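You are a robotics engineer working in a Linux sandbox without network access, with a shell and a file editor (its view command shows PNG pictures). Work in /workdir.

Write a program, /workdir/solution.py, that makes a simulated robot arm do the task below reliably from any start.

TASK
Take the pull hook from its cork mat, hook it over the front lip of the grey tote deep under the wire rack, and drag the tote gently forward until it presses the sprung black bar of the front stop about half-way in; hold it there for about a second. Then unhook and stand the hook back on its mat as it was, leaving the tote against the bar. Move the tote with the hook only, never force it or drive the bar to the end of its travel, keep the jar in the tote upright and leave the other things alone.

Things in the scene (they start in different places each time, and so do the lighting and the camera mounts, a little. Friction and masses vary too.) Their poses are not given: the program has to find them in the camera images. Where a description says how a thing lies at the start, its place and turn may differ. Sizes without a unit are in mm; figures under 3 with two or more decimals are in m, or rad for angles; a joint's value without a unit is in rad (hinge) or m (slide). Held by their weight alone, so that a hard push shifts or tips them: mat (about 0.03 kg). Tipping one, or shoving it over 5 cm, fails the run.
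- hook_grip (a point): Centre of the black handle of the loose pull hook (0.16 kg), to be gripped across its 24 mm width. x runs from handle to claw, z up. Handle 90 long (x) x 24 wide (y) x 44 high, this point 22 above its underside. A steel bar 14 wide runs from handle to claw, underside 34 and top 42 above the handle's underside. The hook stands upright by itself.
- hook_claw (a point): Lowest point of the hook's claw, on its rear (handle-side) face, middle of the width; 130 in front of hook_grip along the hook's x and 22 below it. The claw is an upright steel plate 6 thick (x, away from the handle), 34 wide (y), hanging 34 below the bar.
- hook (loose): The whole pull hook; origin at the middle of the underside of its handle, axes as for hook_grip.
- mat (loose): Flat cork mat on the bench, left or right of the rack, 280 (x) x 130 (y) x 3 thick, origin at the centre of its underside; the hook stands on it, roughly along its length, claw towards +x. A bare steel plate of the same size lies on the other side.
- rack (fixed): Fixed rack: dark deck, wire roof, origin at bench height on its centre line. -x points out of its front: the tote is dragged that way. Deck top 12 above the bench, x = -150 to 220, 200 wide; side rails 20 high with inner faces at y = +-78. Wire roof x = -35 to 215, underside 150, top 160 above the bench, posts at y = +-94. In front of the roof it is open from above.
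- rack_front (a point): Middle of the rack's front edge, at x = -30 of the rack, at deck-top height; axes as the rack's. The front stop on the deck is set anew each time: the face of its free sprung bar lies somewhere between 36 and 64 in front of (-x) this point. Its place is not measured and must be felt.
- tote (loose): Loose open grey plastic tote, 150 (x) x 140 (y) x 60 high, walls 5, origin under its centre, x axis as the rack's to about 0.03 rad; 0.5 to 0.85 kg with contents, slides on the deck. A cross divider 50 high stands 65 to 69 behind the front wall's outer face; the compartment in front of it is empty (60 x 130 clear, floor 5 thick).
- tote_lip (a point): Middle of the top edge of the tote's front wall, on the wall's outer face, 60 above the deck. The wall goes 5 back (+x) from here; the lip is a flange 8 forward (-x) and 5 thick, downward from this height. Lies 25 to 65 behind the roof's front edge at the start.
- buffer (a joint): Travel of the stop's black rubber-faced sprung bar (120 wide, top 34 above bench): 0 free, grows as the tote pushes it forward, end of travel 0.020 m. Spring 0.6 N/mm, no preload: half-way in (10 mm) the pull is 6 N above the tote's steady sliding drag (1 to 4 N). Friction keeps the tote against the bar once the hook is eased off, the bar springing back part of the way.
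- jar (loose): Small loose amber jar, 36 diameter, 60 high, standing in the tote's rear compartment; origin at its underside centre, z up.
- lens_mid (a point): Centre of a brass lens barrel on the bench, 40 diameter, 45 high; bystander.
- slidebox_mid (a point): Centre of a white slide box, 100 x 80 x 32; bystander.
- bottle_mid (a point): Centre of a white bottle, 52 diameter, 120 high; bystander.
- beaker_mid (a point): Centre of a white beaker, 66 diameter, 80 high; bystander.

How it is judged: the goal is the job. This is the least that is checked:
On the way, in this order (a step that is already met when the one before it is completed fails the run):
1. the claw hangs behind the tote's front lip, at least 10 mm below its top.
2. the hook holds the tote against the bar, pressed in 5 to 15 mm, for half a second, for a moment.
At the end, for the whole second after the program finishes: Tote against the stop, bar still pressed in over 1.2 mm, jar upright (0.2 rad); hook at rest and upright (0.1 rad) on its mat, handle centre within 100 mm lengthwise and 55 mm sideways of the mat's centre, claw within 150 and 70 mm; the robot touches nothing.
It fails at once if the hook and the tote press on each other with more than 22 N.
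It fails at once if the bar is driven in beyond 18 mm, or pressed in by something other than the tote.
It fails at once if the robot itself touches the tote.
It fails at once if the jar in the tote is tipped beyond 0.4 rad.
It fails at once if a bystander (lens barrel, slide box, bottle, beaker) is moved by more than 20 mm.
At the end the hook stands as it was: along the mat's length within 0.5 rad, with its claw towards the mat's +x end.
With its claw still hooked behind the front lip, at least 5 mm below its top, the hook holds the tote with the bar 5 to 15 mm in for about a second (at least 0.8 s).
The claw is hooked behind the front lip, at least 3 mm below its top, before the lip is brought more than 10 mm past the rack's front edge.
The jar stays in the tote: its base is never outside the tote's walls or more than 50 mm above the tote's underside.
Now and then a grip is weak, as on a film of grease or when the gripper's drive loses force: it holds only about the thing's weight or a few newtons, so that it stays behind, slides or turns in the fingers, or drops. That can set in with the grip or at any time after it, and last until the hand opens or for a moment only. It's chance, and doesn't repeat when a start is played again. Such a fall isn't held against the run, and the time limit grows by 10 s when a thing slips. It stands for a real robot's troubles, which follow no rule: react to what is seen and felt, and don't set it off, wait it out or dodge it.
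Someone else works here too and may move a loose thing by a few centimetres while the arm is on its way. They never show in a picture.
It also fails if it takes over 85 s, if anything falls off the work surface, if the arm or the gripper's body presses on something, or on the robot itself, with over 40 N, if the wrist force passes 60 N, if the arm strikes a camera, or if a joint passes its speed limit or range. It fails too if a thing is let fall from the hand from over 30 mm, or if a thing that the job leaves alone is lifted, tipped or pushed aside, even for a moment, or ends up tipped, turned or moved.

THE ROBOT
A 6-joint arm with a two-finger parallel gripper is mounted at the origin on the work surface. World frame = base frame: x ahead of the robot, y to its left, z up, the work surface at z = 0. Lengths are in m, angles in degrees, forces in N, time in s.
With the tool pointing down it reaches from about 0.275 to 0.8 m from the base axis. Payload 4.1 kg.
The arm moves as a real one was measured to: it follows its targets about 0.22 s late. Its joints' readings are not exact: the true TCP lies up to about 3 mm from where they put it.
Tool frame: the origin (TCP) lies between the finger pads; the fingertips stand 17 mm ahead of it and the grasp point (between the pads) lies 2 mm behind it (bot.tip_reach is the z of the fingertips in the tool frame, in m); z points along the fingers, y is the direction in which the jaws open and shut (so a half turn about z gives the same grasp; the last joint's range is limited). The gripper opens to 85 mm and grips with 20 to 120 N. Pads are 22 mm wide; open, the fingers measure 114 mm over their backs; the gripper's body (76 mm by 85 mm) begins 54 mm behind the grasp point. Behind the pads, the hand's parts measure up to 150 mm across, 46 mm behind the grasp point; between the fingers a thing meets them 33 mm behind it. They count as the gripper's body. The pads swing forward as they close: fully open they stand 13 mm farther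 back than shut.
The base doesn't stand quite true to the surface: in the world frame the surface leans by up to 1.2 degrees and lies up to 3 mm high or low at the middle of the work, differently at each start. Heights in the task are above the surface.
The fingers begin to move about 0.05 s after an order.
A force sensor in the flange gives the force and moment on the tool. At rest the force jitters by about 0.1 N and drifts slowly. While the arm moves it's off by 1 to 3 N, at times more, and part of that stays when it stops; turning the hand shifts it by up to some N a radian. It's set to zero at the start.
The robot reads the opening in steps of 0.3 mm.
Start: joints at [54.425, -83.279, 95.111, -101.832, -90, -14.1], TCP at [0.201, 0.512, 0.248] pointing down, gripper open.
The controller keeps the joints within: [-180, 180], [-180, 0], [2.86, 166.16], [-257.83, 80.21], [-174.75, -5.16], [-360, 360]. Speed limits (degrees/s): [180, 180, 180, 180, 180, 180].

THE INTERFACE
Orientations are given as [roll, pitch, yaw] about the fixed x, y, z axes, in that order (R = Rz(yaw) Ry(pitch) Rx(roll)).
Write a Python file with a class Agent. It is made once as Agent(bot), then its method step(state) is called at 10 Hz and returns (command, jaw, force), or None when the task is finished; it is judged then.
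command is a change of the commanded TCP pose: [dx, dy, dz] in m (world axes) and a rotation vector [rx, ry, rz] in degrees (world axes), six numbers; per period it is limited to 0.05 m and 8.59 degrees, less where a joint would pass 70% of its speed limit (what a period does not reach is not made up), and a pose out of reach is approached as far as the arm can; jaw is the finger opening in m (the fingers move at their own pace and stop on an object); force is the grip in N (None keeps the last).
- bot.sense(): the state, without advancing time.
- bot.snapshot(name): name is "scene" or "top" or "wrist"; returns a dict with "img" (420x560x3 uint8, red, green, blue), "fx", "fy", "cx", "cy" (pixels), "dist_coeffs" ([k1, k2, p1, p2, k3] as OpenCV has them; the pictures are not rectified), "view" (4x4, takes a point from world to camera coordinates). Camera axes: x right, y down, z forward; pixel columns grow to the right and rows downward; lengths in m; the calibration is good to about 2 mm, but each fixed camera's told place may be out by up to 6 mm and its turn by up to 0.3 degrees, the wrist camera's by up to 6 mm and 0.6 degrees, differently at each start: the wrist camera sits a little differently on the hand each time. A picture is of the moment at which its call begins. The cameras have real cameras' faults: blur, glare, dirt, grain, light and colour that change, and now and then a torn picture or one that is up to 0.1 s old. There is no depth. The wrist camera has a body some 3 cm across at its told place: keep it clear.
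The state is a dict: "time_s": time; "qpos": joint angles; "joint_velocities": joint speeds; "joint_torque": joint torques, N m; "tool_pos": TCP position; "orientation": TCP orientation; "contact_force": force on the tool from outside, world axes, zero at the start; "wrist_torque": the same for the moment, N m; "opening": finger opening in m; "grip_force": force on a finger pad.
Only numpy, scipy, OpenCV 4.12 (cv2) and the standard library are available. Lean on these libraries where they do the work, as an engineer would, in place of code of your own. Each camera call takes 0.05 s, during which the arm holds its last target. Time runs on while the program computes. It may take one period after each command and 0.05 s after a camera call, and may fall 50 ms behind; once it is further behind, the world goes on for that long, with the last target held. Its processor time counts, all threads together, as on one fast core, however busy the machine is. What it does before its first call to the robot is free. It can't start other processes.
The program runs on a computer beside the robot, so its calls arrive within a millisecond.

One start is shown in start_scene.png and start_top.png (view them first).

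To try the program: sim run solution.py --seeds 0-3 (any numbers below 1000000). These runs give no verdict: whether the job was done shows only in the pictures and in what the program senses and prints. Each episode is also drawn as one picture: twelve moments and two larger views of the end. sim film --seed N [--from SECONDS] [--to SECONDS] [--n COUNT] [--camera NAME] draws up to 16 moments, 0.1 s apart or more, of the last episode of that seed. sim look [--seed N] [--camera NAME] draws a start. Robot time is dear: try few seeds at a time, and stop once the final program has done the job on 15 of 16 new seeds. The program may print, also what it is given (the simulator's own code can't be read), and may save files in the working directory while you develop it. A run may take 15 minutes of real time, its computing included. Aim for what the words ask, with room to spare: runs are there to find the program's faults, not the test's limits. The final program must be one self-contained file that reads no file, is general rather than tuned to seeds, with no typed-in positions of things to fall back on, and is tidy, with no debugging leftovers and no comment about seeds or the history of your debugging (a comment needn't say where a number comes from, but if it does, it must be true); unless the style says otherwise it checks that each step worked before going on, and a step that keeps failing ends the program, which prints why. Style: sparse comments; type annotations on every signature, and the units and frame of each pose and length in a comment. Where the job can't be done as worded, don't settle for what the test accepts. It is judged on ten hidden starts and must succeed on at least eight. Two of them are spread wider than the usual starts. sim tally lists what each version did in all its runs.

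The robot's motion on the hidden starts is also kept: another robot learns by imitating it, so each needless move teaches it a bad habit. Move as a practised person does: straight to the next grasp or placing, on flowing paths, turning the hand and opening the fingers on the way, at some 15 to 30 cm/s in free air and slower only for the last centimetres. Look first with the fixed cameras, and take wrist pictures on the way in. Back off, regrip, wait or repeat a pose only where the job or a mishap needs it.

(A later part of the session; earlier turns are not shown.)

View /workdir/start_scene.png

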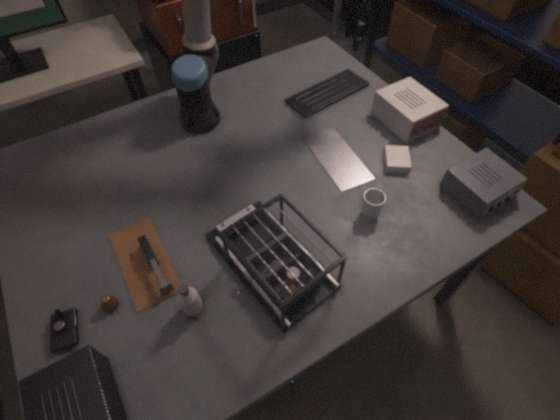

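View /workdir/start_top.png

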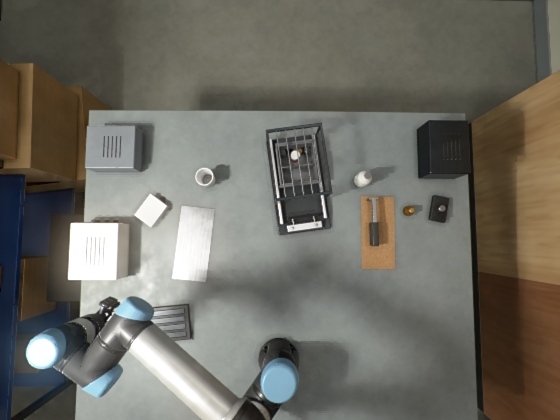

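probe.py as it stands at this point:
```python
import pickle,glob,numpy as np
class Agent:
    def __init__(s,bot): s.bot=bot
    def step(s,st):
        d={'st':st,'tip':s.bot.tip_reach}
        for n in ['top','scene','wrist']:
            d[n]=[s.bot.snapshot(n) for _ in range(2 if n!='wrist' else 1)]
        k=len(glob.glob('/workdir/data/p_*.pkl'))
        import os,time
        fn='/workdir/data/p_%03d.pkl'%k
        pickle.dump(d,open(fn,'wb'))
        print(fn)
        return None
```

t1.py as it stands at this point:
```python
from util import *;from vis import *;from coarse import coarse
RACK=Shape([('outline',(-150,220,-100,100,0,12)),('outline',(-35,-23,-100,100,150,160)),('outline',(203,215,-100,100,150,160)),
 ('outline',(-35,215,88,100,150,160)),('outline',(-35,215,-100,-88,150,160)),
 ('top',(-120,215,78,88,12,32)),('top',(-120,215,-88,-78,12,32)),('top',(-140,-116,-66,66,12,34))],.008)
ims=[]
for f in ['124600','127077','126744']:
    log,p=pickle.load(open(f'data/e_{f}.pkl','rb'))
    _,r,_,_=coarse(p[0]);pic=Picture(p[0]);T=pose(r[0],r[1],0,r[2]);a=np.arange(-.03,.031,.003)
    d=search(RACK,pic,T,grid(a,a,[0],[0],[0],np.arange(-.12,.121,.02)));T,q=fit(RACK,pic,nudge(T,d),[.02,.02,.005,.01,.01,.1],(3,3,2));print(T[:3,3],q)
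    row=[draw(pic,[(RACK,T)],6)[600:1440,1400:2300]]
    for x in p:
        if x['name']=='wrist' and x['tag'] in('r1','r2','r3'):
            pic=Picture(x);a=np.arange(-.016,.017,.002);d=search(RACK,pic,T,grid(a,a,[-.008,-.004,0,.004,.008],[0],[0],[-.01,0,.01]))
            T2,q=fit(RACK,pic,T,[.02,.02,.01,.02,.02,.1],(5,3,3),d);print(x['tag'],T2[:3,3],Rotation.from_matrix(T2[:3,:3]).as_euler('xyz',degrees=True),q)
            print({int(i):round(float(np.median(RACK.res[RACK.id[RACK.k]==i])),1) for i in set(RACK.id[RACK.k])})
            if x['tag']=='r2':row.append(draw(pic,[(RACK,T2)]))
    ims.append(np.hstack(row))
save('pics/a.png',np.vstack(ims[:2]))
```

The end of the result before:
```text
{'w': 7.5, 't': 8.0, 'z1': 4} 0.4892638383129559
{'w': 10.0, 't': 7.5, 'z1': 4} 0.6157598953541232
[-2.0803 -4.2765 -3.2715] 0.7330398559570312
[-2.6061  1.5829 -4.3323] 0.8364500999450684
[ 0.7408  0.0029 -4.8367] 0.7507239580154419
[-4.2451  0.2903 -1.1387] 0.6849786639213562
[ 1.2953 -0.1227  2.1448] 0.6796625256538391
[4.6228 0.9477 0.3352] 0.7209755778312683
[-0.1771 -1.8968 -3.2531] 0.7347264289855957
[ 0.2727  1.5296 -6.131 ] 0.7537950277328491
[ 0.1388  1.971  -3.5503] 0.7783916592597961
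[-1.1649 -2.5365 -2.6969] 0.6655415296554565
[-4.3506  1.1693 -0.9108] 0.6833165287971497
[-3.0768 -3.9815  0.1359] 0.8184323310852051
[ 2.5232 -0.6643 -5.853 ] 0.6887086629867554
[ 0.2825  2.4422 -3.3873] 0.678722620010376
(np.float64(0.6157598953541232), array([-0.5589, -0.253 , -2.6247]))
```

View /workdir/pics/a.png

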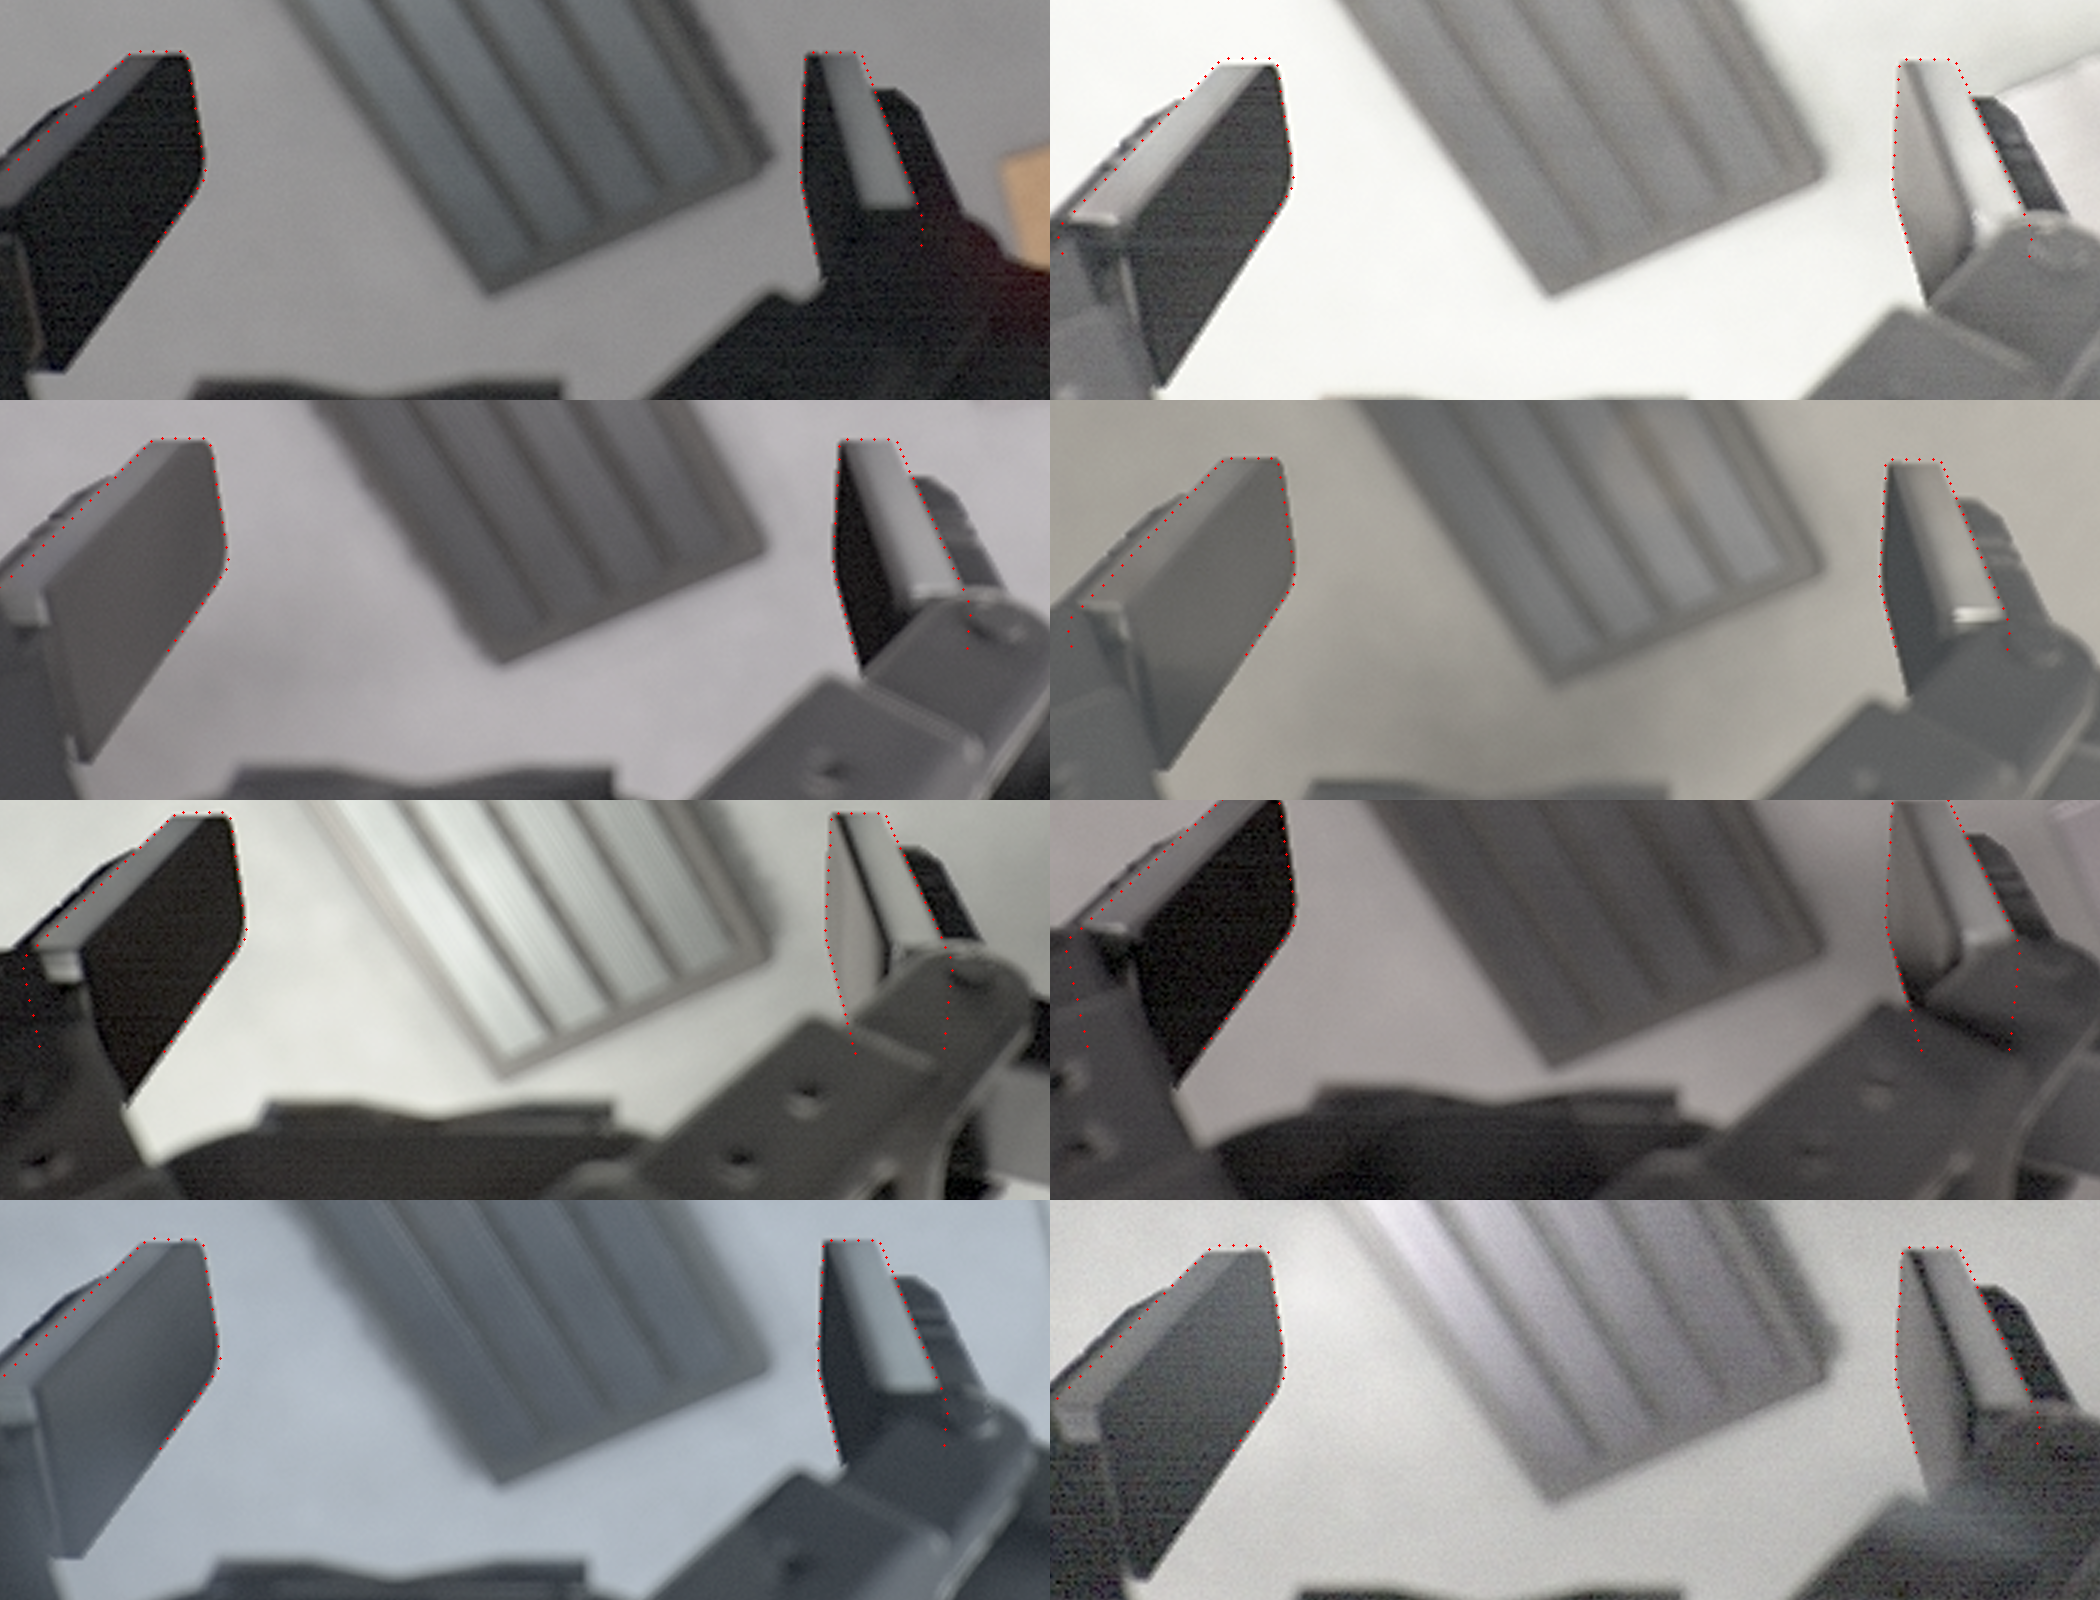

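```bash
cd /workdir; cat > p_vision.py <<'E'
"""Drag a tote against its sprung stop with a pull hook, then put the hook back.

Lengths are in m, angles in rad, forces in N and times in s, unless a comment says otherwise.
A pose is a 4x4 matrix from a thing's own frame to the world frame, unless a comment names another.
"""
import itertools
from typing import Any, Iterator, Optional, Sequence

import cv2
import numpy as np
from scipy.spatial.transform import Rotation

cv2.setNumThreads(1)

Array = np.ndarray
Steps = Iterator[None]  # yields once per control period

PERIOD = 0.1  # s
LAG = 0.25  # s, from a target to the arm being there
LEAN = np.radians(15)  # rad, the hand leans back from the claw to stay clear of the roof
GRIP_AT = np.array([0.015, 0.0, 0.027])  # m, TCP in the hook frame
CLAW = np.array([0.130, 0.0, 0.0])  # m, foot of the claw's rear face in the hook frame
JAW_OPEN = 0.070  # m
GRIP_FORCE = 70.0  # N
MAT_TOP = 0.003  # m, mat frame
LIP_TOP = 0.072  # m, rack frame
WALL = 0.005  # m, thickness of the tote's front wall
ENTRY_Z = LIP_TOP + 0.017  # m, rack frame: claw's foot midway between lip and roof
HOOKED_Z = LIP_TOP - 0.021  # m, rack frame: claw's foot while dragging
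GATE_X = -0.075  # m, rack frame: a claw in front of this is clear of the roof and its posts
MOUNT_TO_BAR = 0.042  # m, rack x from the middle of the stop's mount to the free bar's face
SPRING = 600.0  # N/m
PRESS = 0.010  # m


def pose(x: float = 0.0, y: float = 0.0, z: float = 0.0, yaw: float = 0.0, pitch: float = 0.0,
         roll: float = 0.0) -> Array:
    T = np.eye(4)
    T[:3, :3] = Rotation.from_euler("ZYX", [yaw, pitch, roll]).as_matrix()
    T[:3, 3] = x, y, z
    return T


def unpose(T: Array) -> Array:
    """The six arguments of pose() that give T."""
    return np.r_[T[:3, 3], Rotation.from_matrix(T[:3, :3]).as_euler("ZYX")]


def nudge(T: Array, d: Array) -> Array:
    """T moved by d: a shift (m) and a rotation vector (rad), both in T's own frame."""
    D = np.eye(4)
    D[:3, :3] = cv2.Rodrigues(np.array(d[3:], float))[0]
    D[:3, 3] = d[:3]
    return T @ D


def apply(T: Array, p: Array) -> Array:
    return np.einsum("ij,...j->...i", T[:3, :3], p) + T[:3, 3]


def span(low: float, high: float, step: float) -> Array:
    return np.arange(low, high + step / 2, step)


def grid(x: Sequence = (0,), y: Sequence = (0,), z: Sequence = (0,), pitch: Sequence = (0,),
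         yaw: Sequence = (0,)) -> Array:
    """All combinations, as rows for nudge()."""
    return np.stack(np.meshgrid(x, y, z, [0.0], pitch, yaw, indexing="ij"), -1).reshape(-1, 6)


inv = np.linalg.inv
FLIP = pose(roll=np.pi)  # tool frame in a frame whose z points up the hand
GRASP = pose(*GRIP_AT, pitch=-LEAN) @ FLIP  # tool pose in the hook frame


# ---------------------------------------------------------------- vision

class Picture:
    """A camera image with its calibration; pixels marked in `blind` show the hand."""

    def __init__(self, shot: dict, correction: Array = np.eye(4)) -> None:
        self.tone = np.sqrt(cv2.GaussianBlur(shot["img"].astype(np.float32), (0, 0), 0.9) + 4)
        self.focal = np.array([shot["fx"], shot["fy"]])
        self.centre = np.array([shot["cx"], shot["cy"]])
        self.distortion = shot["dist_coeffs"]
        self.view = correction @ shot["view"]  # world to camera
        self.blind = np.ones(self.tone.shape[:2], np.uint8)
        self.blind[4:-4, 4:-4] = 0

    def project(self, p: Array, T: Array) -> Array:
        """Pixels of the points p (m, frame of the pose T)."""
        q = apply(self.view @ T, p)
        depth = np.maximum(q[..., 2], 1e-3)
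        x, y = np.clip(q[..., 0] / depth, -1.1, 1.1), np.clip(q[..., 1] / depth, -0.9, 0.9)
        k1, k2, p1, p2, k3 = self.distortion
        r = x * x + y * y
        gain = 1 + r * (k1 + r * (k2 + r * k3))
        u = x * gain + 2 * p1 * x * y + p2 * (r + 2 * x * x)
        v = y * gain + 2 * p2 * x * y + p1 * (r + 2 * y * y)
        return np.stack([u, v], -1) * self.focal + self.centre

    def eye(self, T: Array) -> Array:
        """The camera's place (m) in the frame of the pose T."""
        return inv(self.view @ T)[:3, 3]

    def sample(self, uv: Array) -> Array:
        return cv2.remap(self.tone, uv.astype(np.float32), None, cv2.INTER_LINEAR,
                         borderMode=cv2.BORDER_REPLICATE)

    def shows(self, uv: Array) -> Array:
        u, v = np.moveaxis(np.clip(uv, 0, np.array(self.blind.shape[::-1]) - 1).astype(int), -1, 0)
        return self.blind[v, u] == 0

    def cover(self, boxes: Array, T: Array) -> None:
        """Mark boxes (m, frame of the pose T) as blind."""
        for box in boxes:
            uv = self.project(np.array(list(itertools.product(*box.T))), T)
            hull = cv2.convexHull(uv.astype(np.int32))
            cv2.fillConvexPoly(self.blind, hull, 1)
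            cv2.polylines(self.blind, [hull], True, 1, 11)


def boxes_from_mm(rows: Sequence) -> Array:
    """Rows of (x0, x1, y0, y1, z0, z1) in mm, as pairs of opposite corners in m."""
    return np.reshape(rows, (-1, 3, 2)).transpose(0, 2, 1) / 1000


def hidden(p: Array, eye: Array, boxes: Array) -> Array:
    """Which of the points p lie behind a box as seen from eye; all in m, in one frame."""
    t = (boxes[None] - p[:, None, None]) / ((eye - p)[:, None, None] + 1e-9)
    near, far = t.min(2).max(2), t.max(2).min(2)
    return ((near < far) & (far > 0)).any(1)


class Shape:
    """Boxes (mm, own frame) that show in a picture by their outline or by their top face."""

    def __init__(self, outlines: Sequence, tops: Sequence, spacing: float) -> None:
        self.boxes = boxes_from_mm([*outlines, *tops])
        unit, rows = np.eye(3), []
        for k, box in enumerate(self.boxes):
            top = k >= len(outlines)
            for axis, i, j in itertools.product(range(3), (0, 1), (0, 1)):
                a, b = (m for m in range(3) if m != axis)
                if top and (axis == 2 or j == 0):
                    continue
                length = box[1, axis] - box[0, axis]
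                count = max(1, round(length / spacing))
                for s in (np.arange(count) + 0.5) / count:
                    p = unit[axis] * (box[0, axis] + s * length) + unit[a] * box[i, a] + unit[b] * box[j, b]
                    rows.append(np.r_[p, unit[axis], unit[a] * (2 * i - 1), unit[b] * (2 * j - 1), top])
        self.points, self.along, self.face_a, self.face_b, top = np.split(np.array(rows), [3, 6, 9, 12], 1)
        self.top = top[:, 0] > 0

    def edges(self, pic: Picture, T: Array) -> tuple[Array, Array, Array]:
        """The edge points in sight (m, own frame), their pixels and their normals in the image."""
        eye, uv = pic.eye(T), pic.project(self.points, T)
        ray = eye - self.points
        outline = (ray * self.face_a).sum(1) * (ray * self.face_b).sum(1) < 0
        k = np.flatnonzero((outline | self.top) & pic.shows(uv))
        k = k[~hidden(self.points[k] + 5e-4 * (self.face_a[k] + self.face_b[k]), eye, self.boxes)]
        d = pic.project(self.points[k] + 1e-3 * self.along[k], T) - uv[k]
        return self.points[k], uv[k], d[:, ::-1] * (-1, 1) / (np.hypot(*d.T)[:, None] + 1e-9)


MAT = Shape([], [(-140, 140, -65, 65, 0, 3)], 0.006)
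HOOK = Shape([(-45, 45, -12, 12, 0, 44), (45, 136, -7, 7, 34, 42), (130, 136, -17, 17, 0, 34)], [], 0.003)
PADS = Shape([(-10.5, 10.5, y, y + 7, -30, 1.5) for y in (-49.7, 42.7)], [], 0.002)  # tool frame, jaws open
RACK = Shape(
    [(-150, 220, -100, 100, 0, 12)]
    + [(x, x + 10, -99, 99, 150, 160) for x in (-35, 205)]
    + [(-34, 214, y, y + 8, 150, 160) for y in (-98.5, 90.5)]
    + [(-34, -26, y, y + 8, 12, 150) for y in (-98, 90)],
    [(-111, 215, y, y + 10.5, 12, 31) for y in (-88.5, 78)]
    + [(-30, 210, 31.5 * k - 1.5, 31.5 * k + 1.5, 155, 156) for k in range(-2, 3)], 0.008)
# Light bands across the rack: (x0, x1, z) in m; x from the tote's lip or the mount's middle, z in the rack frame.
TOTE_BANDS = ((-0.008, 0.005, LIP_TOP), (0.065, 0.069, 0.062), (0.145, 0.158, LIP_TOP))
MOUNT_BANDS = ((-0.012, 0.012, 0.034),)


def hand_boxes(opening: float) -> Array:
    """The fingers, their links and the palm (m, tool frame) at an opening (m)."""
    half = 500 * opening
    tip = 17 - 15 * (opening / 0.085) ** 2
    return boxes_from_mm([(-11, 11, half, half + 14, -40, tip), (-11, 11, -half - 14, -half, -40, tip),
                          (-18, 18, half - 6, 75, -70, tip - 40), (-18, 18, -75, 6 - half, -70, tip - 40),
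                          (-30, 30, -75, 75, -90, -56)])


def contrast(pic: Picture, uv: Array, normal: Array, reach: int) -> Array:
    """Edge strength across each point, from -reach to reach pixels along its normal."""
    line = uv[:, None] + np.arange(-reach - 1, reach + 2)[:, None] * normal[:, None]
    side = normal[:, None, ::-1] * (1.2, -1.2)
    tone = (pic.sample(line + side) + pic.sample(line - side)) / 2
    return np.linalg.norm(tone[:, 2:] - tone[:, :-2], axis=2)


def sensitivity(pic: Picture, T: Array, p: Array, normal: Array) -> Array:
    """Pixels that each point p (m, frame of T) moves along its normal per unit of nudge."""
    shifts = np.broadcast_to(np.eye(3)[:, None], (3, len(p), 3))
    moved = pic.project(p + 1e-4 * np.concatenate([shifts, np.cross(shifts, p)]), T)
    return ((moved - pic.project(p, T)) * normal).sum(2).T / 1e-4


def search(shape: Shape, pic: Picture, T: Array, nudges: Array) -> Array:
    """The one of the small nudges of the pose T that lays the shape's edges best on the picture's."""
    p, uv, normal = shape.edges(pic, T)
    if len(p) < 10:
        return np.zeros(6)
    p, uv, normal = (a[::1 + len(p) * len(nudges) // 1_000_000] for a in (p, uv, normal))
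    reach = 45
    strength = np.minimum(contrast(pic, uv, normal, reach), 1.5)
    shift = nudges.astype(np.float32) @ sensitivity(pic, T, p, normal).T.astype(np.float32)
    column = np.clip(shift + (reach + 0.5), 0, 2 * reach).astype(np.int32)
    return nudges[strength[np.arange(len(p)), column].sum(1).argmax()]


def fit(shape: Shape, pic: Picture, prior: Array, sigma: Sequence, start: Optional[Array] = None,
        reaches: Sequence = (4, 3, 2)) -> tuple[Array, float]:
    """The shape's pose, and the share of its edges found there. sigma and start are nudges of the prior."""
    stiffness = np.array(sigma, float) ** -2
    d = np.zeros(6) if start is None else start.copy()
    for reach in reaches:
        T = nudge(prior, d)
        p, uv, normal = shape.edges(pic, T)
        if len(p) < 10:
            return prior, 0.0
        strength = contrast(pic, uv, normal, reach + 1)
        before, here, after = strength[:, :-2], strength[:, 1:-1], strength[:, 2:]
        peaks = here * ((here >= before) & (here > after))
        pixels = np.arange(-reach, reach + 1)
        best = np.arange(len(p)), (peaks * np.exp(-(pixels / reach) ** 2)).argmax(1)
        bend = np.minimum(before[best] - 2 * here[best] + after[best], -1e-6)
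        offset = pixels[best[1]] + np.clip(0.5 * (before[best] - after[best]) / bend, -0.5, 0.5)
        trust = np.clip((peaks[best] - 0.15) / 0.45, 0, 1)
        J, step = sensitivity(pic, T, p, normal), np.zeros(6)
        for scale in (1.5 * reach, reach, 0.6 * reach):
            w = 0.25 * trust / (1 + ((offset - J @ step) / scale) ** 2) ** 2
            step = np.linalg.solve(J.T @ (w[:, None] * J) + np.diag(stiffness), J.T @ (w * offset) - stiffness * d)
        d += step
    return nudge(prior, d), float(np.mean(trust * (abs(offset - J @ step) < 1.3)))


class Plan:
    """A picture laid flat on the xy plane of a pose, over the ranges x and y (m, that frame)."""

    def __init__(self, pic: Picture, T: Array, x: Sequence, y: Sequence, cell: float) -> None:
        self.T, self.cell = T, cell
        self.xs, self.ys = span(*x, cell), span(*y, cell)
        X, Y = np.meshgrid(self.xs, self.ys)
        uv = pic.project(np.stack([X, Y, 0 * X], -1), T)
        seen, level = pic.shows(uv), 2 * np.log(pic.sample(uv))
        seen.flat[0] |= not seen.any()
        light, warmth = level.mean(2), level[..., 0] - level[..., 2]
        self.dark = np.where(seen, np.clip(np.median(light[seen]) - light, -0.2, 1.0), 0.1)
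        self.cork = np.where(seen, np.clip((warmth - np.percentile(warmth[seen], 20)) / 0.4, 0, 1), 0.5)

    def match(self, layers: Sequence, yaws: Array) -> tuple[Array, float]:
        """Best pose and score of a pattern: per feature map, weighted strips (x0, x1, half width; m)."""
        reach = max(np.hypot(max(-x0, x1), half) for _, strips in layers for x0, x1, half, _ in strips)
        n = int(reach / self.cell) + 1
        X, Y = np.meshgrid(*[np.arange(-n, n + 1, dtype=np.float32) * self.cell] * 2)
        best = (-np.inf, 0.0, (0, 0))
        for yaw in yaws:
            x, y = X * np.cos(yaw) + Y * np.sin(yaw), abs(Y * np.cos(yaw) - X * np.sin(yaw))
            score = 0
            for feature, strips in layers:
                kernel = 0
                for x0, x1, half, weight in strips:
                    inside = np.clip(np.minimum(np.minimum(x - x0, x1 - x), half - y) / self.cell + 0.5, 0, 1)
                    kernel = kernel + inside * (weight / inside.sum())
                score = score + cv2.filter2D(feature.astype(np.float32), -1, kernel, borderType=cv2.BORDER_REPLICATE)
            _, value, _, where = cv2.minMaxLoc(score)
            best = max(best, (value, yaw, where))
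        value, yaw, (column, row) = best
        return self.T @ pose(self.xs[column], self.ys[row], 0, yaw), value


def find_mat(pic: Picture, near: Array, x: Sequence, y: Sequence, turn: float) -> tuple[Array, float]:
    """The mat's pose and fit, sought within the ranges x, y (m) and turn (rad) of the pose near."""
    plan = Plan(pic, near, x, y, 0.006)
    T, score = plan.match([(plan.cork, [(-0.14, 0.14, 0.065, 3), (-0.16, 0.16, 0.085, -3)])], span(-turn, turn, 0.07))
    if score < 0.2:
        return near, 0.0
    offsets = span(-0.012, 0.012, 0.002)
    start = search(MAT, pic, T, grid(offsets, offsets, [-0.006, 0, 0.006], yaw=span(-0.06, 0.06, 0.02)))
    return fit(MAT, pic, T, (0.02, 0.02, 0.006, 0.01, 0.01, 0.1), start)


def find_hook(pic: Picture, near: Array, x: Sequence, y: Sequence, yaws: Array) -> tuple[Array, float]:
    """Pose and fit of the hook standing on the xy plane of the pose near, within x, y (m) and yaws (rad)."""
    plan = Plan(pic, near @ pose(z=0.04), x, y, 0.004)
    T, _ = plan.match([(plan.dark, [(-0.045, 0.045, 0.013, 2), (-0.06, 0.06, 0.028, -2)]),
                       (plan.cork, [(-0.045, 0.135, 0.009, -1), (-0.06, 0.15, 0.028, 1)])], yaws)
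    T = T @ pose(z=-0.04)
    start = search(HOOK, pic, T, grid(span(-0.014, 0.014, 0.002), span(-0.009, 0.009, 0.0015),
                                      yaw=span(-0.1, 0.1, 0.02)))
    return fit(HOOK, pic, T, (0.02, 0.02, 0.001, 0.003, 0.003, 0.2), start)


def find_rack(pic: Picture) -> tuple[Array, float]:
    """The rack's pose and fit, from the top camera."""
    plan = Plan(pic, np.eye(4), (0.25, 0.98), (-0.45, 0.45), 0.008)
    T, _ = plan.match([(plan.dark, [(-0.15, 0.25, 0.1, 3), (-0.175, 0.275, 0.125, -3)])], span(-0.48, 0.48, 0.06))
    for x, y, step in ((0.06, 0.03, 0.004), (0.008, 0.008, 0.002)):
        T = nudge(T, search(RACK, pic, T, grid(span(-x, x, step), span(-y, y, step), yaw=span(-4 * y, 4 * y, 5 * step))))
    return fit(RACK, pic, T, (0.02, 0.02, 0.002, 0.004, 0.004, 0.1), reaches=(3, 2, 2))


def find_bands(pic: Picture, rack: Array, bands: Sequence, xs: Array) -> tuple[float, float]:
    """The x among xs (m, rack frame) at which light bands across the rack show best, and their contrast."""
    ys = np.r_[span(-0.056, -0.016, 0.004), span(0.016, 0.056, 0.004)]
    eye, total = pic.eye(rack), np.zeros(len(xs))
    for x0, x1, z in bands:
        half = abs(eye[2] - z) / pic.focal[1]
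        for edge, sign in ((x0, 1), (x1, -1)):
            tones, seen = [], True
            for x in (xs + edge - half, xs + edge + half):
                uv = pic.project(np.stack(np.broadcast_arrays(x[:, None], ys, z), -1), rack)
                behind_roof = hidden(np.c_[x, 0 * x, 0 * x + z], eye, RACK.boxes[1:3])
                seen = seen & pic.shows(uv) & ~behind_roof[:, None]
                tones.append(pic.sample(uv).mean(2))
            rise = np.clip(sign * (tones[1] - tones[0]), -2, 2) * seen
            total += rise.sum(1) / np.maximum(seen.sum(1), 8)
    total = cv2.GaussianBlur(total[:, None], (1, 5), 0)[:, 0]
    return float(xs[total.argmax()]), float(total.max())


def survey(pic: Picture) -> tuple[Array, Array, float]:
    """Poses of the mat and the hook on it, and the poorer of their fits, from the top camera."""
    mat, mat_fit = find_mat(pic, np.eye(4), (0.1, 0.85), (-0.68, 0.68), 0.56)
    mat = pose(*mat[:2, 3], 0, unpose(mat)[3])
    turns = span(-0.7, 0.7, 0.1)
    hook, hook_fit = find_hook(pic, mat @ pose(z=MAT_TOP), (-0.18, 0.18), (-0.11, 0.11), np.r_[turns, turns + np.pi])
    return mat, hook, min(mat_fit, hook_fit)
E
cat > dv.py <<'E'
import pickle,time,sys,glob,os
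import numpy as np,cv2
np.set_printoptions(precision=4,suppress=True,linewidth=170)
def save(n,im): cv2.imwrite(n,im[...,::-1])
def draw(shot,pic,items,k=2,gam=.7,blind=True):
    im=(255*(shot['img']/255)**gam)
    if blind: im[pic.blind>0]*=(.8,.8,1)
    im=cv2.resize(im.astype('u1'),None,fx=k,fy=k,interpolation=cv2.INTER_CUBIC)
    for sh,T in items:
        _,uv,_=sh.edges(pic,T)
        for u in uv: cv2.circle(im,tuple(np.rint((u+.5)*k-.5).astype(int).tolist()),1,(255,0,0),-1)
    return im
def tile(ims,n):
    ims=list(ims)+[ims[0]*0]*(-len(ims)%n);return np.vstack([np.hstack(ims[i:i+n]) for i in range(0,len(ims),n)])
def U(T):
    from p_vision import unpose
    u=unpose(T);return np.r_[u[:3]*1000,np.degrees(u[3:])].round(1)
E
cat > t5.py <<'E'
from dv import *;from p_vision import *
ims=[]
for i in range(14):
  d=pickle.load(open('data/p_%03d.pkl'%i,'rb'))
  for j in (0,1):
    s=d['top'][j];t=time.process_time();pic=Picture(s);m,h,q=survey(pic);t1=time.process_time();r,rq=find_rack(pic);t2=time.process_time()
    lip=find_bands(pic,r,TOTE_BANDS,span(-.11,.06,.001));mo=find_bands(pic,r,MOUNT_BANDS,span(-.145,-.1,.0005));t3=time.process_time()
    print(i,U(m)[[0,1,3]],U(inv(m)@h)[[0,1,3]],round(q,2),U(r)[:4],round(rq,2),np.array(lip),np.array(mo),np.diff([t,t1,t2,t3]).round(3))
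  im=draw(s,pic,[(MAT,m),(HOOK,h),(RACK,r),(Shape([],[(-8,5,-60,60,12,72)],.004),r@pose(lip[0]))],3);c=(pic.project(m[:3,3]/2+r[:3,3]/2+(.05,0,0),np.eye(4))*3).astype(int)
  ims.append(im[c[1]-270:c[1]+230,c[0]-270:c[0]+270])
save('pics/a.png',tile(ims,4))
E
python3 t5.py
```

View /workdir/pics/a.png

```text
0 [418.8 232.8  -4.2] [-27.5   1.3  -5.6] 0.81 [572.5 -22.    0.2   7.4] 0.78 [0.012  7.3254] [-0.1295  4.    ] [0.969 0.847 0.098]
0 [418.8 232.8  -4.2] [-27.4   1.3  -5.6] 0.82 [572.5 -21.9   0.2   7.4] 0.79 [0.012  7.3162] [-0.1295  4.    ] [1.154 0.632 0.049]
1 [ 411.7 -345.7   -1.6] [ 54.2 -12.7 179.1] 0.87 [ 608.7 -147.5    1.2   -8.8] 0.84 [0.013  5.6804] [-0.115  4.   ] [0.949 0.694 0.048]
1 [ 411.7 -345.7   -1.6] [ 54.2 -12.9 179. ] 0.87 [ 608.7 -147.4    1.1   -8.8] 0.84 [0.013  5.6831] [-0.115  4.   ] [1.101 0.657 0.061]
2 [ 377.2 -336.6   -3.9] [  79.2   22.8 -161.1] 0.97 [636.5 -67.9   0.7   0.7] 0.82 [0.021 5.925] [-0.1335  4.    ] [0.953 0.674 0.049]
2 [ 377.3 -336.6   -4. ] [  79.4   22.9 -161.1] 0.98 [636.4 -66.9   0.3   1.3] 0.84 [0.022  5.9932] [-0.134  4.   ] [1.126 0.623 0.061]
3 [456.8 438.8  -5.9] [-59.8   2.8  -3.8] 0.88 [635.6  71.    0.2  -6.8] 0.82 [0.005  5.2656] [-0.12    3.8295] [0.948 0.66  0.05 ]
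3 [456.7 438.6  -5.9] [-59.6   3.4  -4. ] 0.89 [635.9  72.5   0.1  -7.2] 0.84 [0.005  5.5399] [-0.12    3.8376] [1.15  0.637 0.047]
4 [538.7 259.2   1.4] [-56.6  28.9   3. ] 0.96 [673.4   4.1  -0.3  -7.9] 0.81 [0.023  7.8989] [-0.1215  4.    ] [0.962 0.64  0.049]
4 [538.7 259.1   1.4] [-56.7  29.2   2.8] 0.98 [673.4   4.1  -0.3  -7.9] 0.81 [0.023  7.9284] [-0.1215  4.    ] [1.131 0.635 0.049]
5 [ 363.  -255.4   -7.7] [ -6.8 -24.2  25.3] 0.9 [607.5  87.7  -1.2  -4.2] 0.82 [-0.004   5.6893] [-0.1335  3.9603] [0.939 0.643 0.048]
5 [ 363.1 -255.4   -7.7] [ -6.8 -24.2  25.3] 0.9 [607.5  87.7  -1.2  -4.2] 0.82 [-0.004   5.6969] [-0.1335  3.9602] [1.13  0.682 0.05 ]
6 [ 468.5 -298.1    8.4] [-16.2  20.4 -22.6] 0.89 [643.1  28.3  -0.7  -4.6] 0.88 [0.024  6.2546] [-0.1285  4.    ] [0.95  0.647 0.049]
6 [ 468.5 -298.     8.4] [-16.2  20.5 -22.6] 0.89 [643.1  28.3  -0.7  -4.6] 0.88 [0.024  6.2553] [-0.1285  4.    ] [1.116 0.626 0.06 ]
7 [ 323.7 -312.    -1.1] [  77.3    6.9 -167.8] 0.92 [689.3 -48.1   0.2  -1. ] 0.71 [-0.021   5.1856] [-0.145  4.   ] [0.975 0.645 0.049]
7 [ 324.2 -311.9   -1. ] [  77.1    6.8 -167.8] 0.91 [654.3 -47.4   0.3  -1.6] 0.84 [0.017  8.0568] [-0.11  4.  ] [1.13  0.655 0.048]
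8 [466.2 284.    3.6] [-33.9 -25.8  20.5] 0.89 [644.4  36.   -0.5   4.3] 0.8 [-0.005  4.425] [-0.1165  3.9547] [0.951 0.669 0.081]
8 [466.2 284.5   3.8] [-33.7 -25.7  20.1] 0.91 [644.2  35.8  -0.2   4.3] 0.79 [-0.003   4.7866] [-0.1165  3.9609] [1.093 0.643 0.048]
9 [481.6 316.5   2.4] [-73.5  21.    3. ] 0.94 [629.4  58.3   0.1   4.4] 0.77 [-0.003   7.2969] [-0.1145  4.    ] [0.945 0.65  0.049]
9 [481.6 316.5   2.4] [-73.6  21.1   3. ] 0.95 [629.1  61.5   0.3   5.1] 0.8 [-0.003   7.2643] [-0.1145  4.    ] [1.138 0.647 0.049]
10 [ 465.2 -293.3    0.9] [  27.1   15.1 -157.1] 0.67 [638.4 -88.3   0.5  -7.6] 0.89 [0.027  5.5917] [-0.131   3.5002] [0.959 0.658 0.049]
10 [ 465.1 -293.4    0.9] [  26.4   14.5 -157.5] 0.89 [638.3 -87.7   0.5  -7.2] 0.88 [0.027  5.2039] [-0.1305  2.4996] [1.121 0.653 0.05 ]
11 [ 419.3 -324.8    7.1] [ 39.1  -0.3 174.6] 0.97 [679.3 -52.8   0.2  -7.5] 0.62 [-0.034   7.0815] [-0.1035  0.7451] [0.937 0.786 0.048]
11 [ 419.3 -324.7    7. ] [ 39.   -0.4 174.6] 0.97 [679.3 -52.8   0.1  -7.5] 0.62 [-0.034   7.0996] [-0.104   0.7369] [1.131 0.642 0.049]
12 [ 401.5 -217.7   -5.6] [-23.3   6.1  -2.6] 0.9 [626.4 154.2  -0.7  -5.8] 0.85 [0.027  6.1646] [-0.1255  3.9754] [0.987 0.793 0.064]
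12 [ 401.5 -217.7   -5.6] [-23.3   6.5  -2.8] 0.88 [626.4 154.3  -0.6  -5.7] 0.84 [0.027  6.1241] [-0.1255  3.9773] [1.131 0.631 0.061]
13 [408.2 369.   -0.1] [-16.2 -44.7   7.6] 0.72 [604.4  80.7   0.2  -4. ] 0.87 [0.027 3.708] [-0.134   3.9189] [0.942 0.686 0.049]
13 [407.7 368.9  -0.1] [-15.7 -44.6   7.6] 0.71 [604.6  81.    0.1  -4.1] 0.88 [0.026  3.5246] [-0.134   3.9179] [1.16  0.641 0.061]
```

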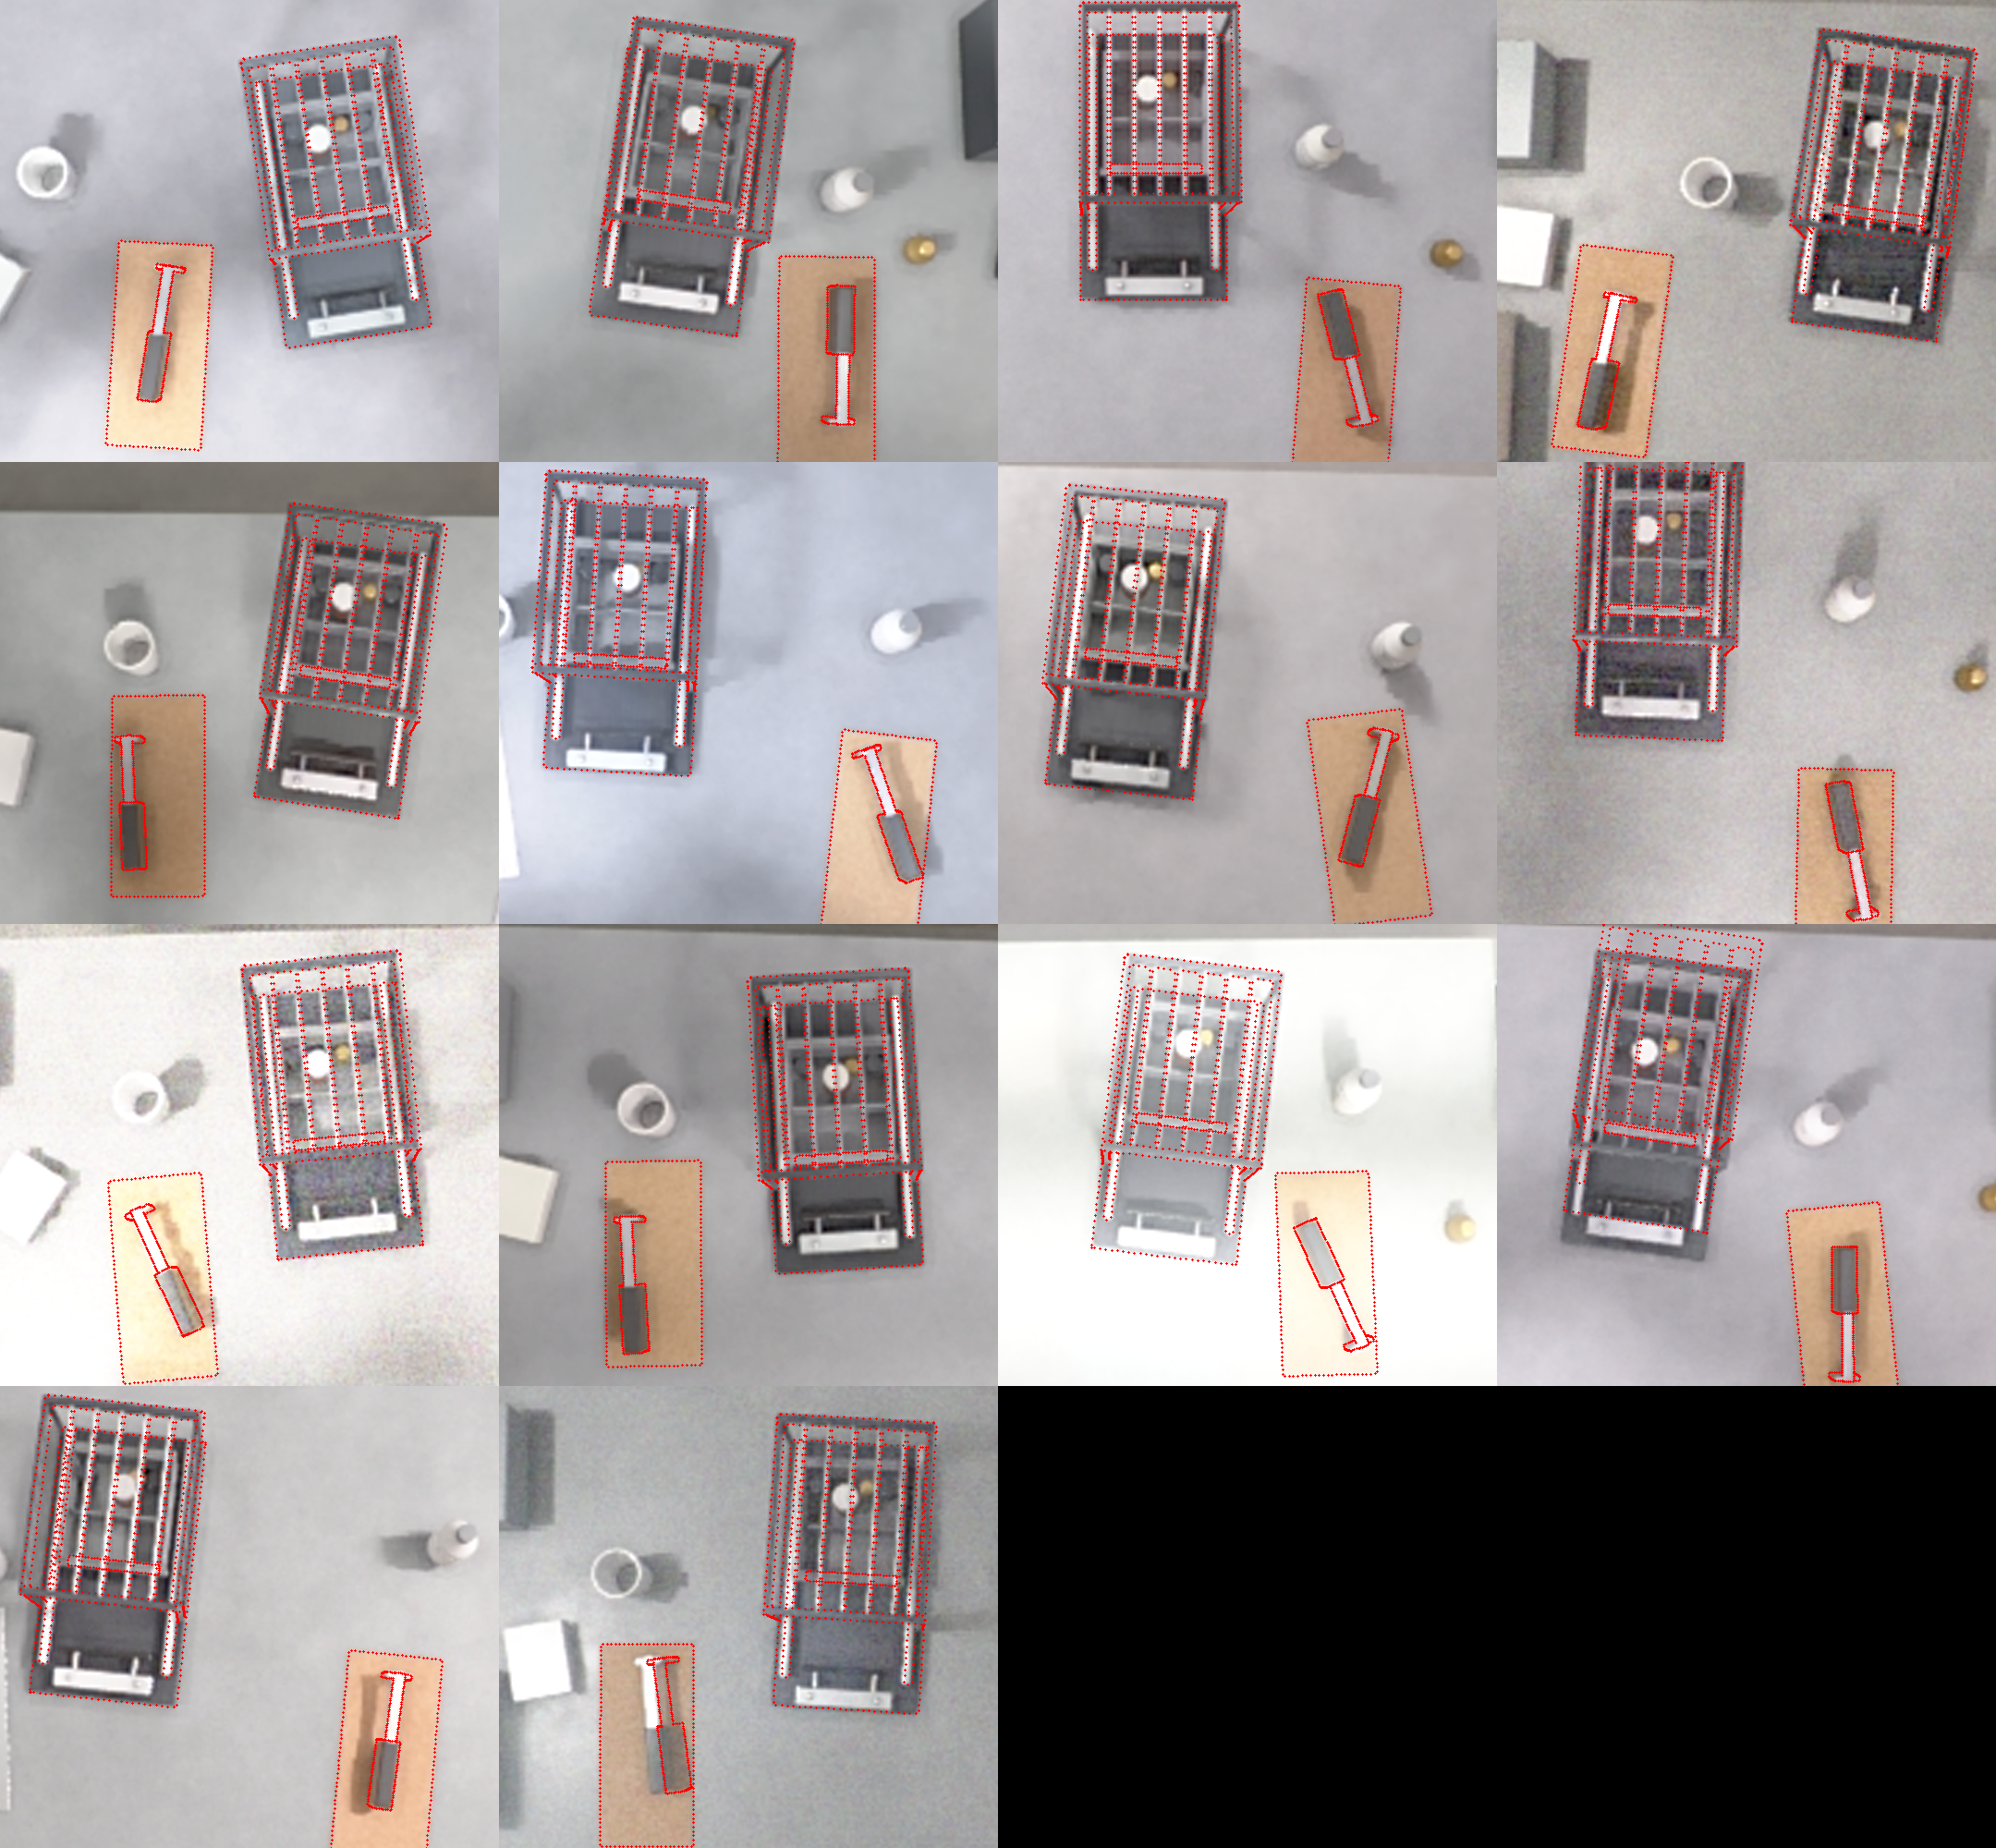

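```bash
cd /workdir; python3 - <<'E'
s=open('p_vision.py').read()
a=s.index("    for x, y, step in ((0.06");b=s.index("    return fit(RACK, pic, T, (0.02, 0.02, 0.002")
s=s[:a]+'''    for nudges in (grid(x=[-0.03], y=span(-0.036, 0.036, 0.002), yaw=span(-0.14, 0.14, 0.01)),
                   grid(x=span(-0.05, 0.05, 0.002), y=span(-0.004, 0.004, 0.002))):
        T = nudge(T, search(RACK, pic, T, nudges))
'''+s[b:]
s=s.replace('''(plan.dark, [(-0.045, 0.045, 0.013, 2), (-0.06, 0.06, 0.028, -2)]),
                       (plan.cork, [(-0.045, 0.135, 0.009, -1), (-0.06, 0.15, 0.028, 1)])]''','''(plan.dark, [(-0.045, 0.045, 0.013, 1), (-0.06, 0.06, 0.028, -1)]),
                       (plan.cork, [(-0.045, 0.045, 0.012, -1), (0.045, 0.135, 0.007, -1), (-0.06, 0.15, 0.028, 2)])]''')
s=s.replace('''shift = nudges.astype(np.float32) @ sensitivity(pic, T, p, normal).T.astype(np.float32)''','''shift = nudges.astype(np.float32) @ sensitivity(pic, T, p, normal).T.astype(np.float32)''')
open('p_vision.py','w').write(s)
E
OPENBLAS_NUM_THREADS=1 python3 t5.py | cut -c1-150 | awk 'NR%2==1'
cat > cpu.py <<'E'
import time,os,numpy as np,cv2
class Agent:
    def __init__(s,b):s.b=b
    def step(s,st):
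        print({k:v for k,v in os.environ.items() if 'THREAD' in k},cv2.getNumThreads())
        a=np.random.rand(3000,6).astype('f4');b=np.random.rand(6,300).astype('f4')
        t=time.process_time();w=time.time()
        for i in range(200):a@b;np.linalg.inv(np.eye(4))
        print(time.process_time()-t,time.time()-w,s.b.sense()['time_s'])
E
sim run cpu.py --seeds 0
```

```text
0 [418.8 232.8  -4.2] [-27.8   1.4  -5.6] 0.83 [572.5 -21.    0.1   7.3] 0.78 [0.012  7.3288] [-0.1285  4.    ] [0.687 0.211 0.013]
1 [ 411.7 -345.7   -1.6] [ 54.2 -12.6 179.2] 0.86 [ 608.7 -147.4    1.1   -8.7] 0.86 [0.013  5.6585] [-0.115  4.   ] [0.659 0.282 0.014]
2 [ 377.2 -336.6   -3.9] [  79.3   22.8 -161.1] 0.97 [636.5 -68.4   0.4   0.4] 0.79 [0.022  5.8493] [-0.1335  4.    ] [0.607 0.198 0.012]
3 [456.8 438.8  -5.9] [-59.8   2.8  -3.8] 0.88 [635.6  73.    0.6  -7.3] 0.85 [0.005  5.4225] [-0.1195  3.8478] [0.618 0.2   0.013]
4 [538.7 259.2   1.4] [-56.6  28.9   3. ] 0.96 [673.4   4.   -0.3  -8. ] 0.81 [0.023  7.8893] [-0.1215  4.    ] [0.627 0.195 0.013]
5 [ 363.  -255.4   -7.7] [ -6.8 -24.2  25.3] 0.9 [607.5  87.8  -1.3  -4.2] 0.83 [-0.004  5.69 ] [-0.1335  3.961 ] [0.622 0.208 0.012]
6 [ 468.5 -298.1    8.4] [-16.2  20.4 -22.6] 0.89 [643.1  28.3  -0.7  -4.6] 0.87 [0.024  6.2613] [-0.1285  4.    ] [0.611 0.203 0.015]
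7 [ 323.7 -312.    -1.1] [  77.3    6.9 -167.8] 0.92 [654.4 -47.3   0.3  -1.6] 0.84 [0.017  7.9818] [-0.11  4.  ] [0.614 0.196 0.012]
8 [466.2 284.    3.6] [-35.  -30.2  13.2] 0.89 [644.4  35.9  -0.5   4.2] 0.79 [-0.003   4.4363] [-0.1165  3.955 ] [0.625 0.209 0.014]
9 [481.6 316.5   2.4] [-73.5  21.    3. ] 0.94 [629.1  61.3   0.3   5.2] 0.79 [-0.003   7.2808] [-0.1145  4.    ] [0.633 0.209 0.013]
10 [ 465.2 -293.3    0.9] [  27.2   15.1 -157.1] 0.67 [638.3 -87.7   0.6  -7.3] 0.88 [0.027  5.5067] [-0.1305  3.4955] [0.632 0.214 0.014]
11 [ 419.3 -324.8    7.1] [ 39.1  -0.3 174.6] 0.97 [638.4 -47.1   0.   -6.5] 0.8 [0.008  7.8515] [-0.1235  4.    ] [0.615 0.205 0.012]
12 [ 401.5 -217.7   -5.6] [-23.3   6.1  -2.6] 0.9 [627.2 159.4  -0.9  -5.7] 0.87 [0.027 6.419] [-0.1255  3.9774] [0.612 0.215 0.012]
13 [408.2 369.   -0.1] [-17.1 -24.5   5.9] 0.91 [604.5  82.3  -0.   -4.7] 0.82 [0.027  3.6097] [-0.134   3.8893] [0.609 0.197 0.013]
seed 0: ran (1.3 s)
  peaks (forces smoothed over 0.04 s; joint_speed as a share of its limit): {'wrist_N': 0.02, 'joint_speed': 0.0}
  printed:
    {'OPENBLAS_NUM_THREADS': '1', 'OPENCV_FOR_THREADS_NUM': '1', 'OMP_NUM_THREADS': '1'} 1
    0.08239308300000003 0.08288359642028809 0.0
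1 run
```

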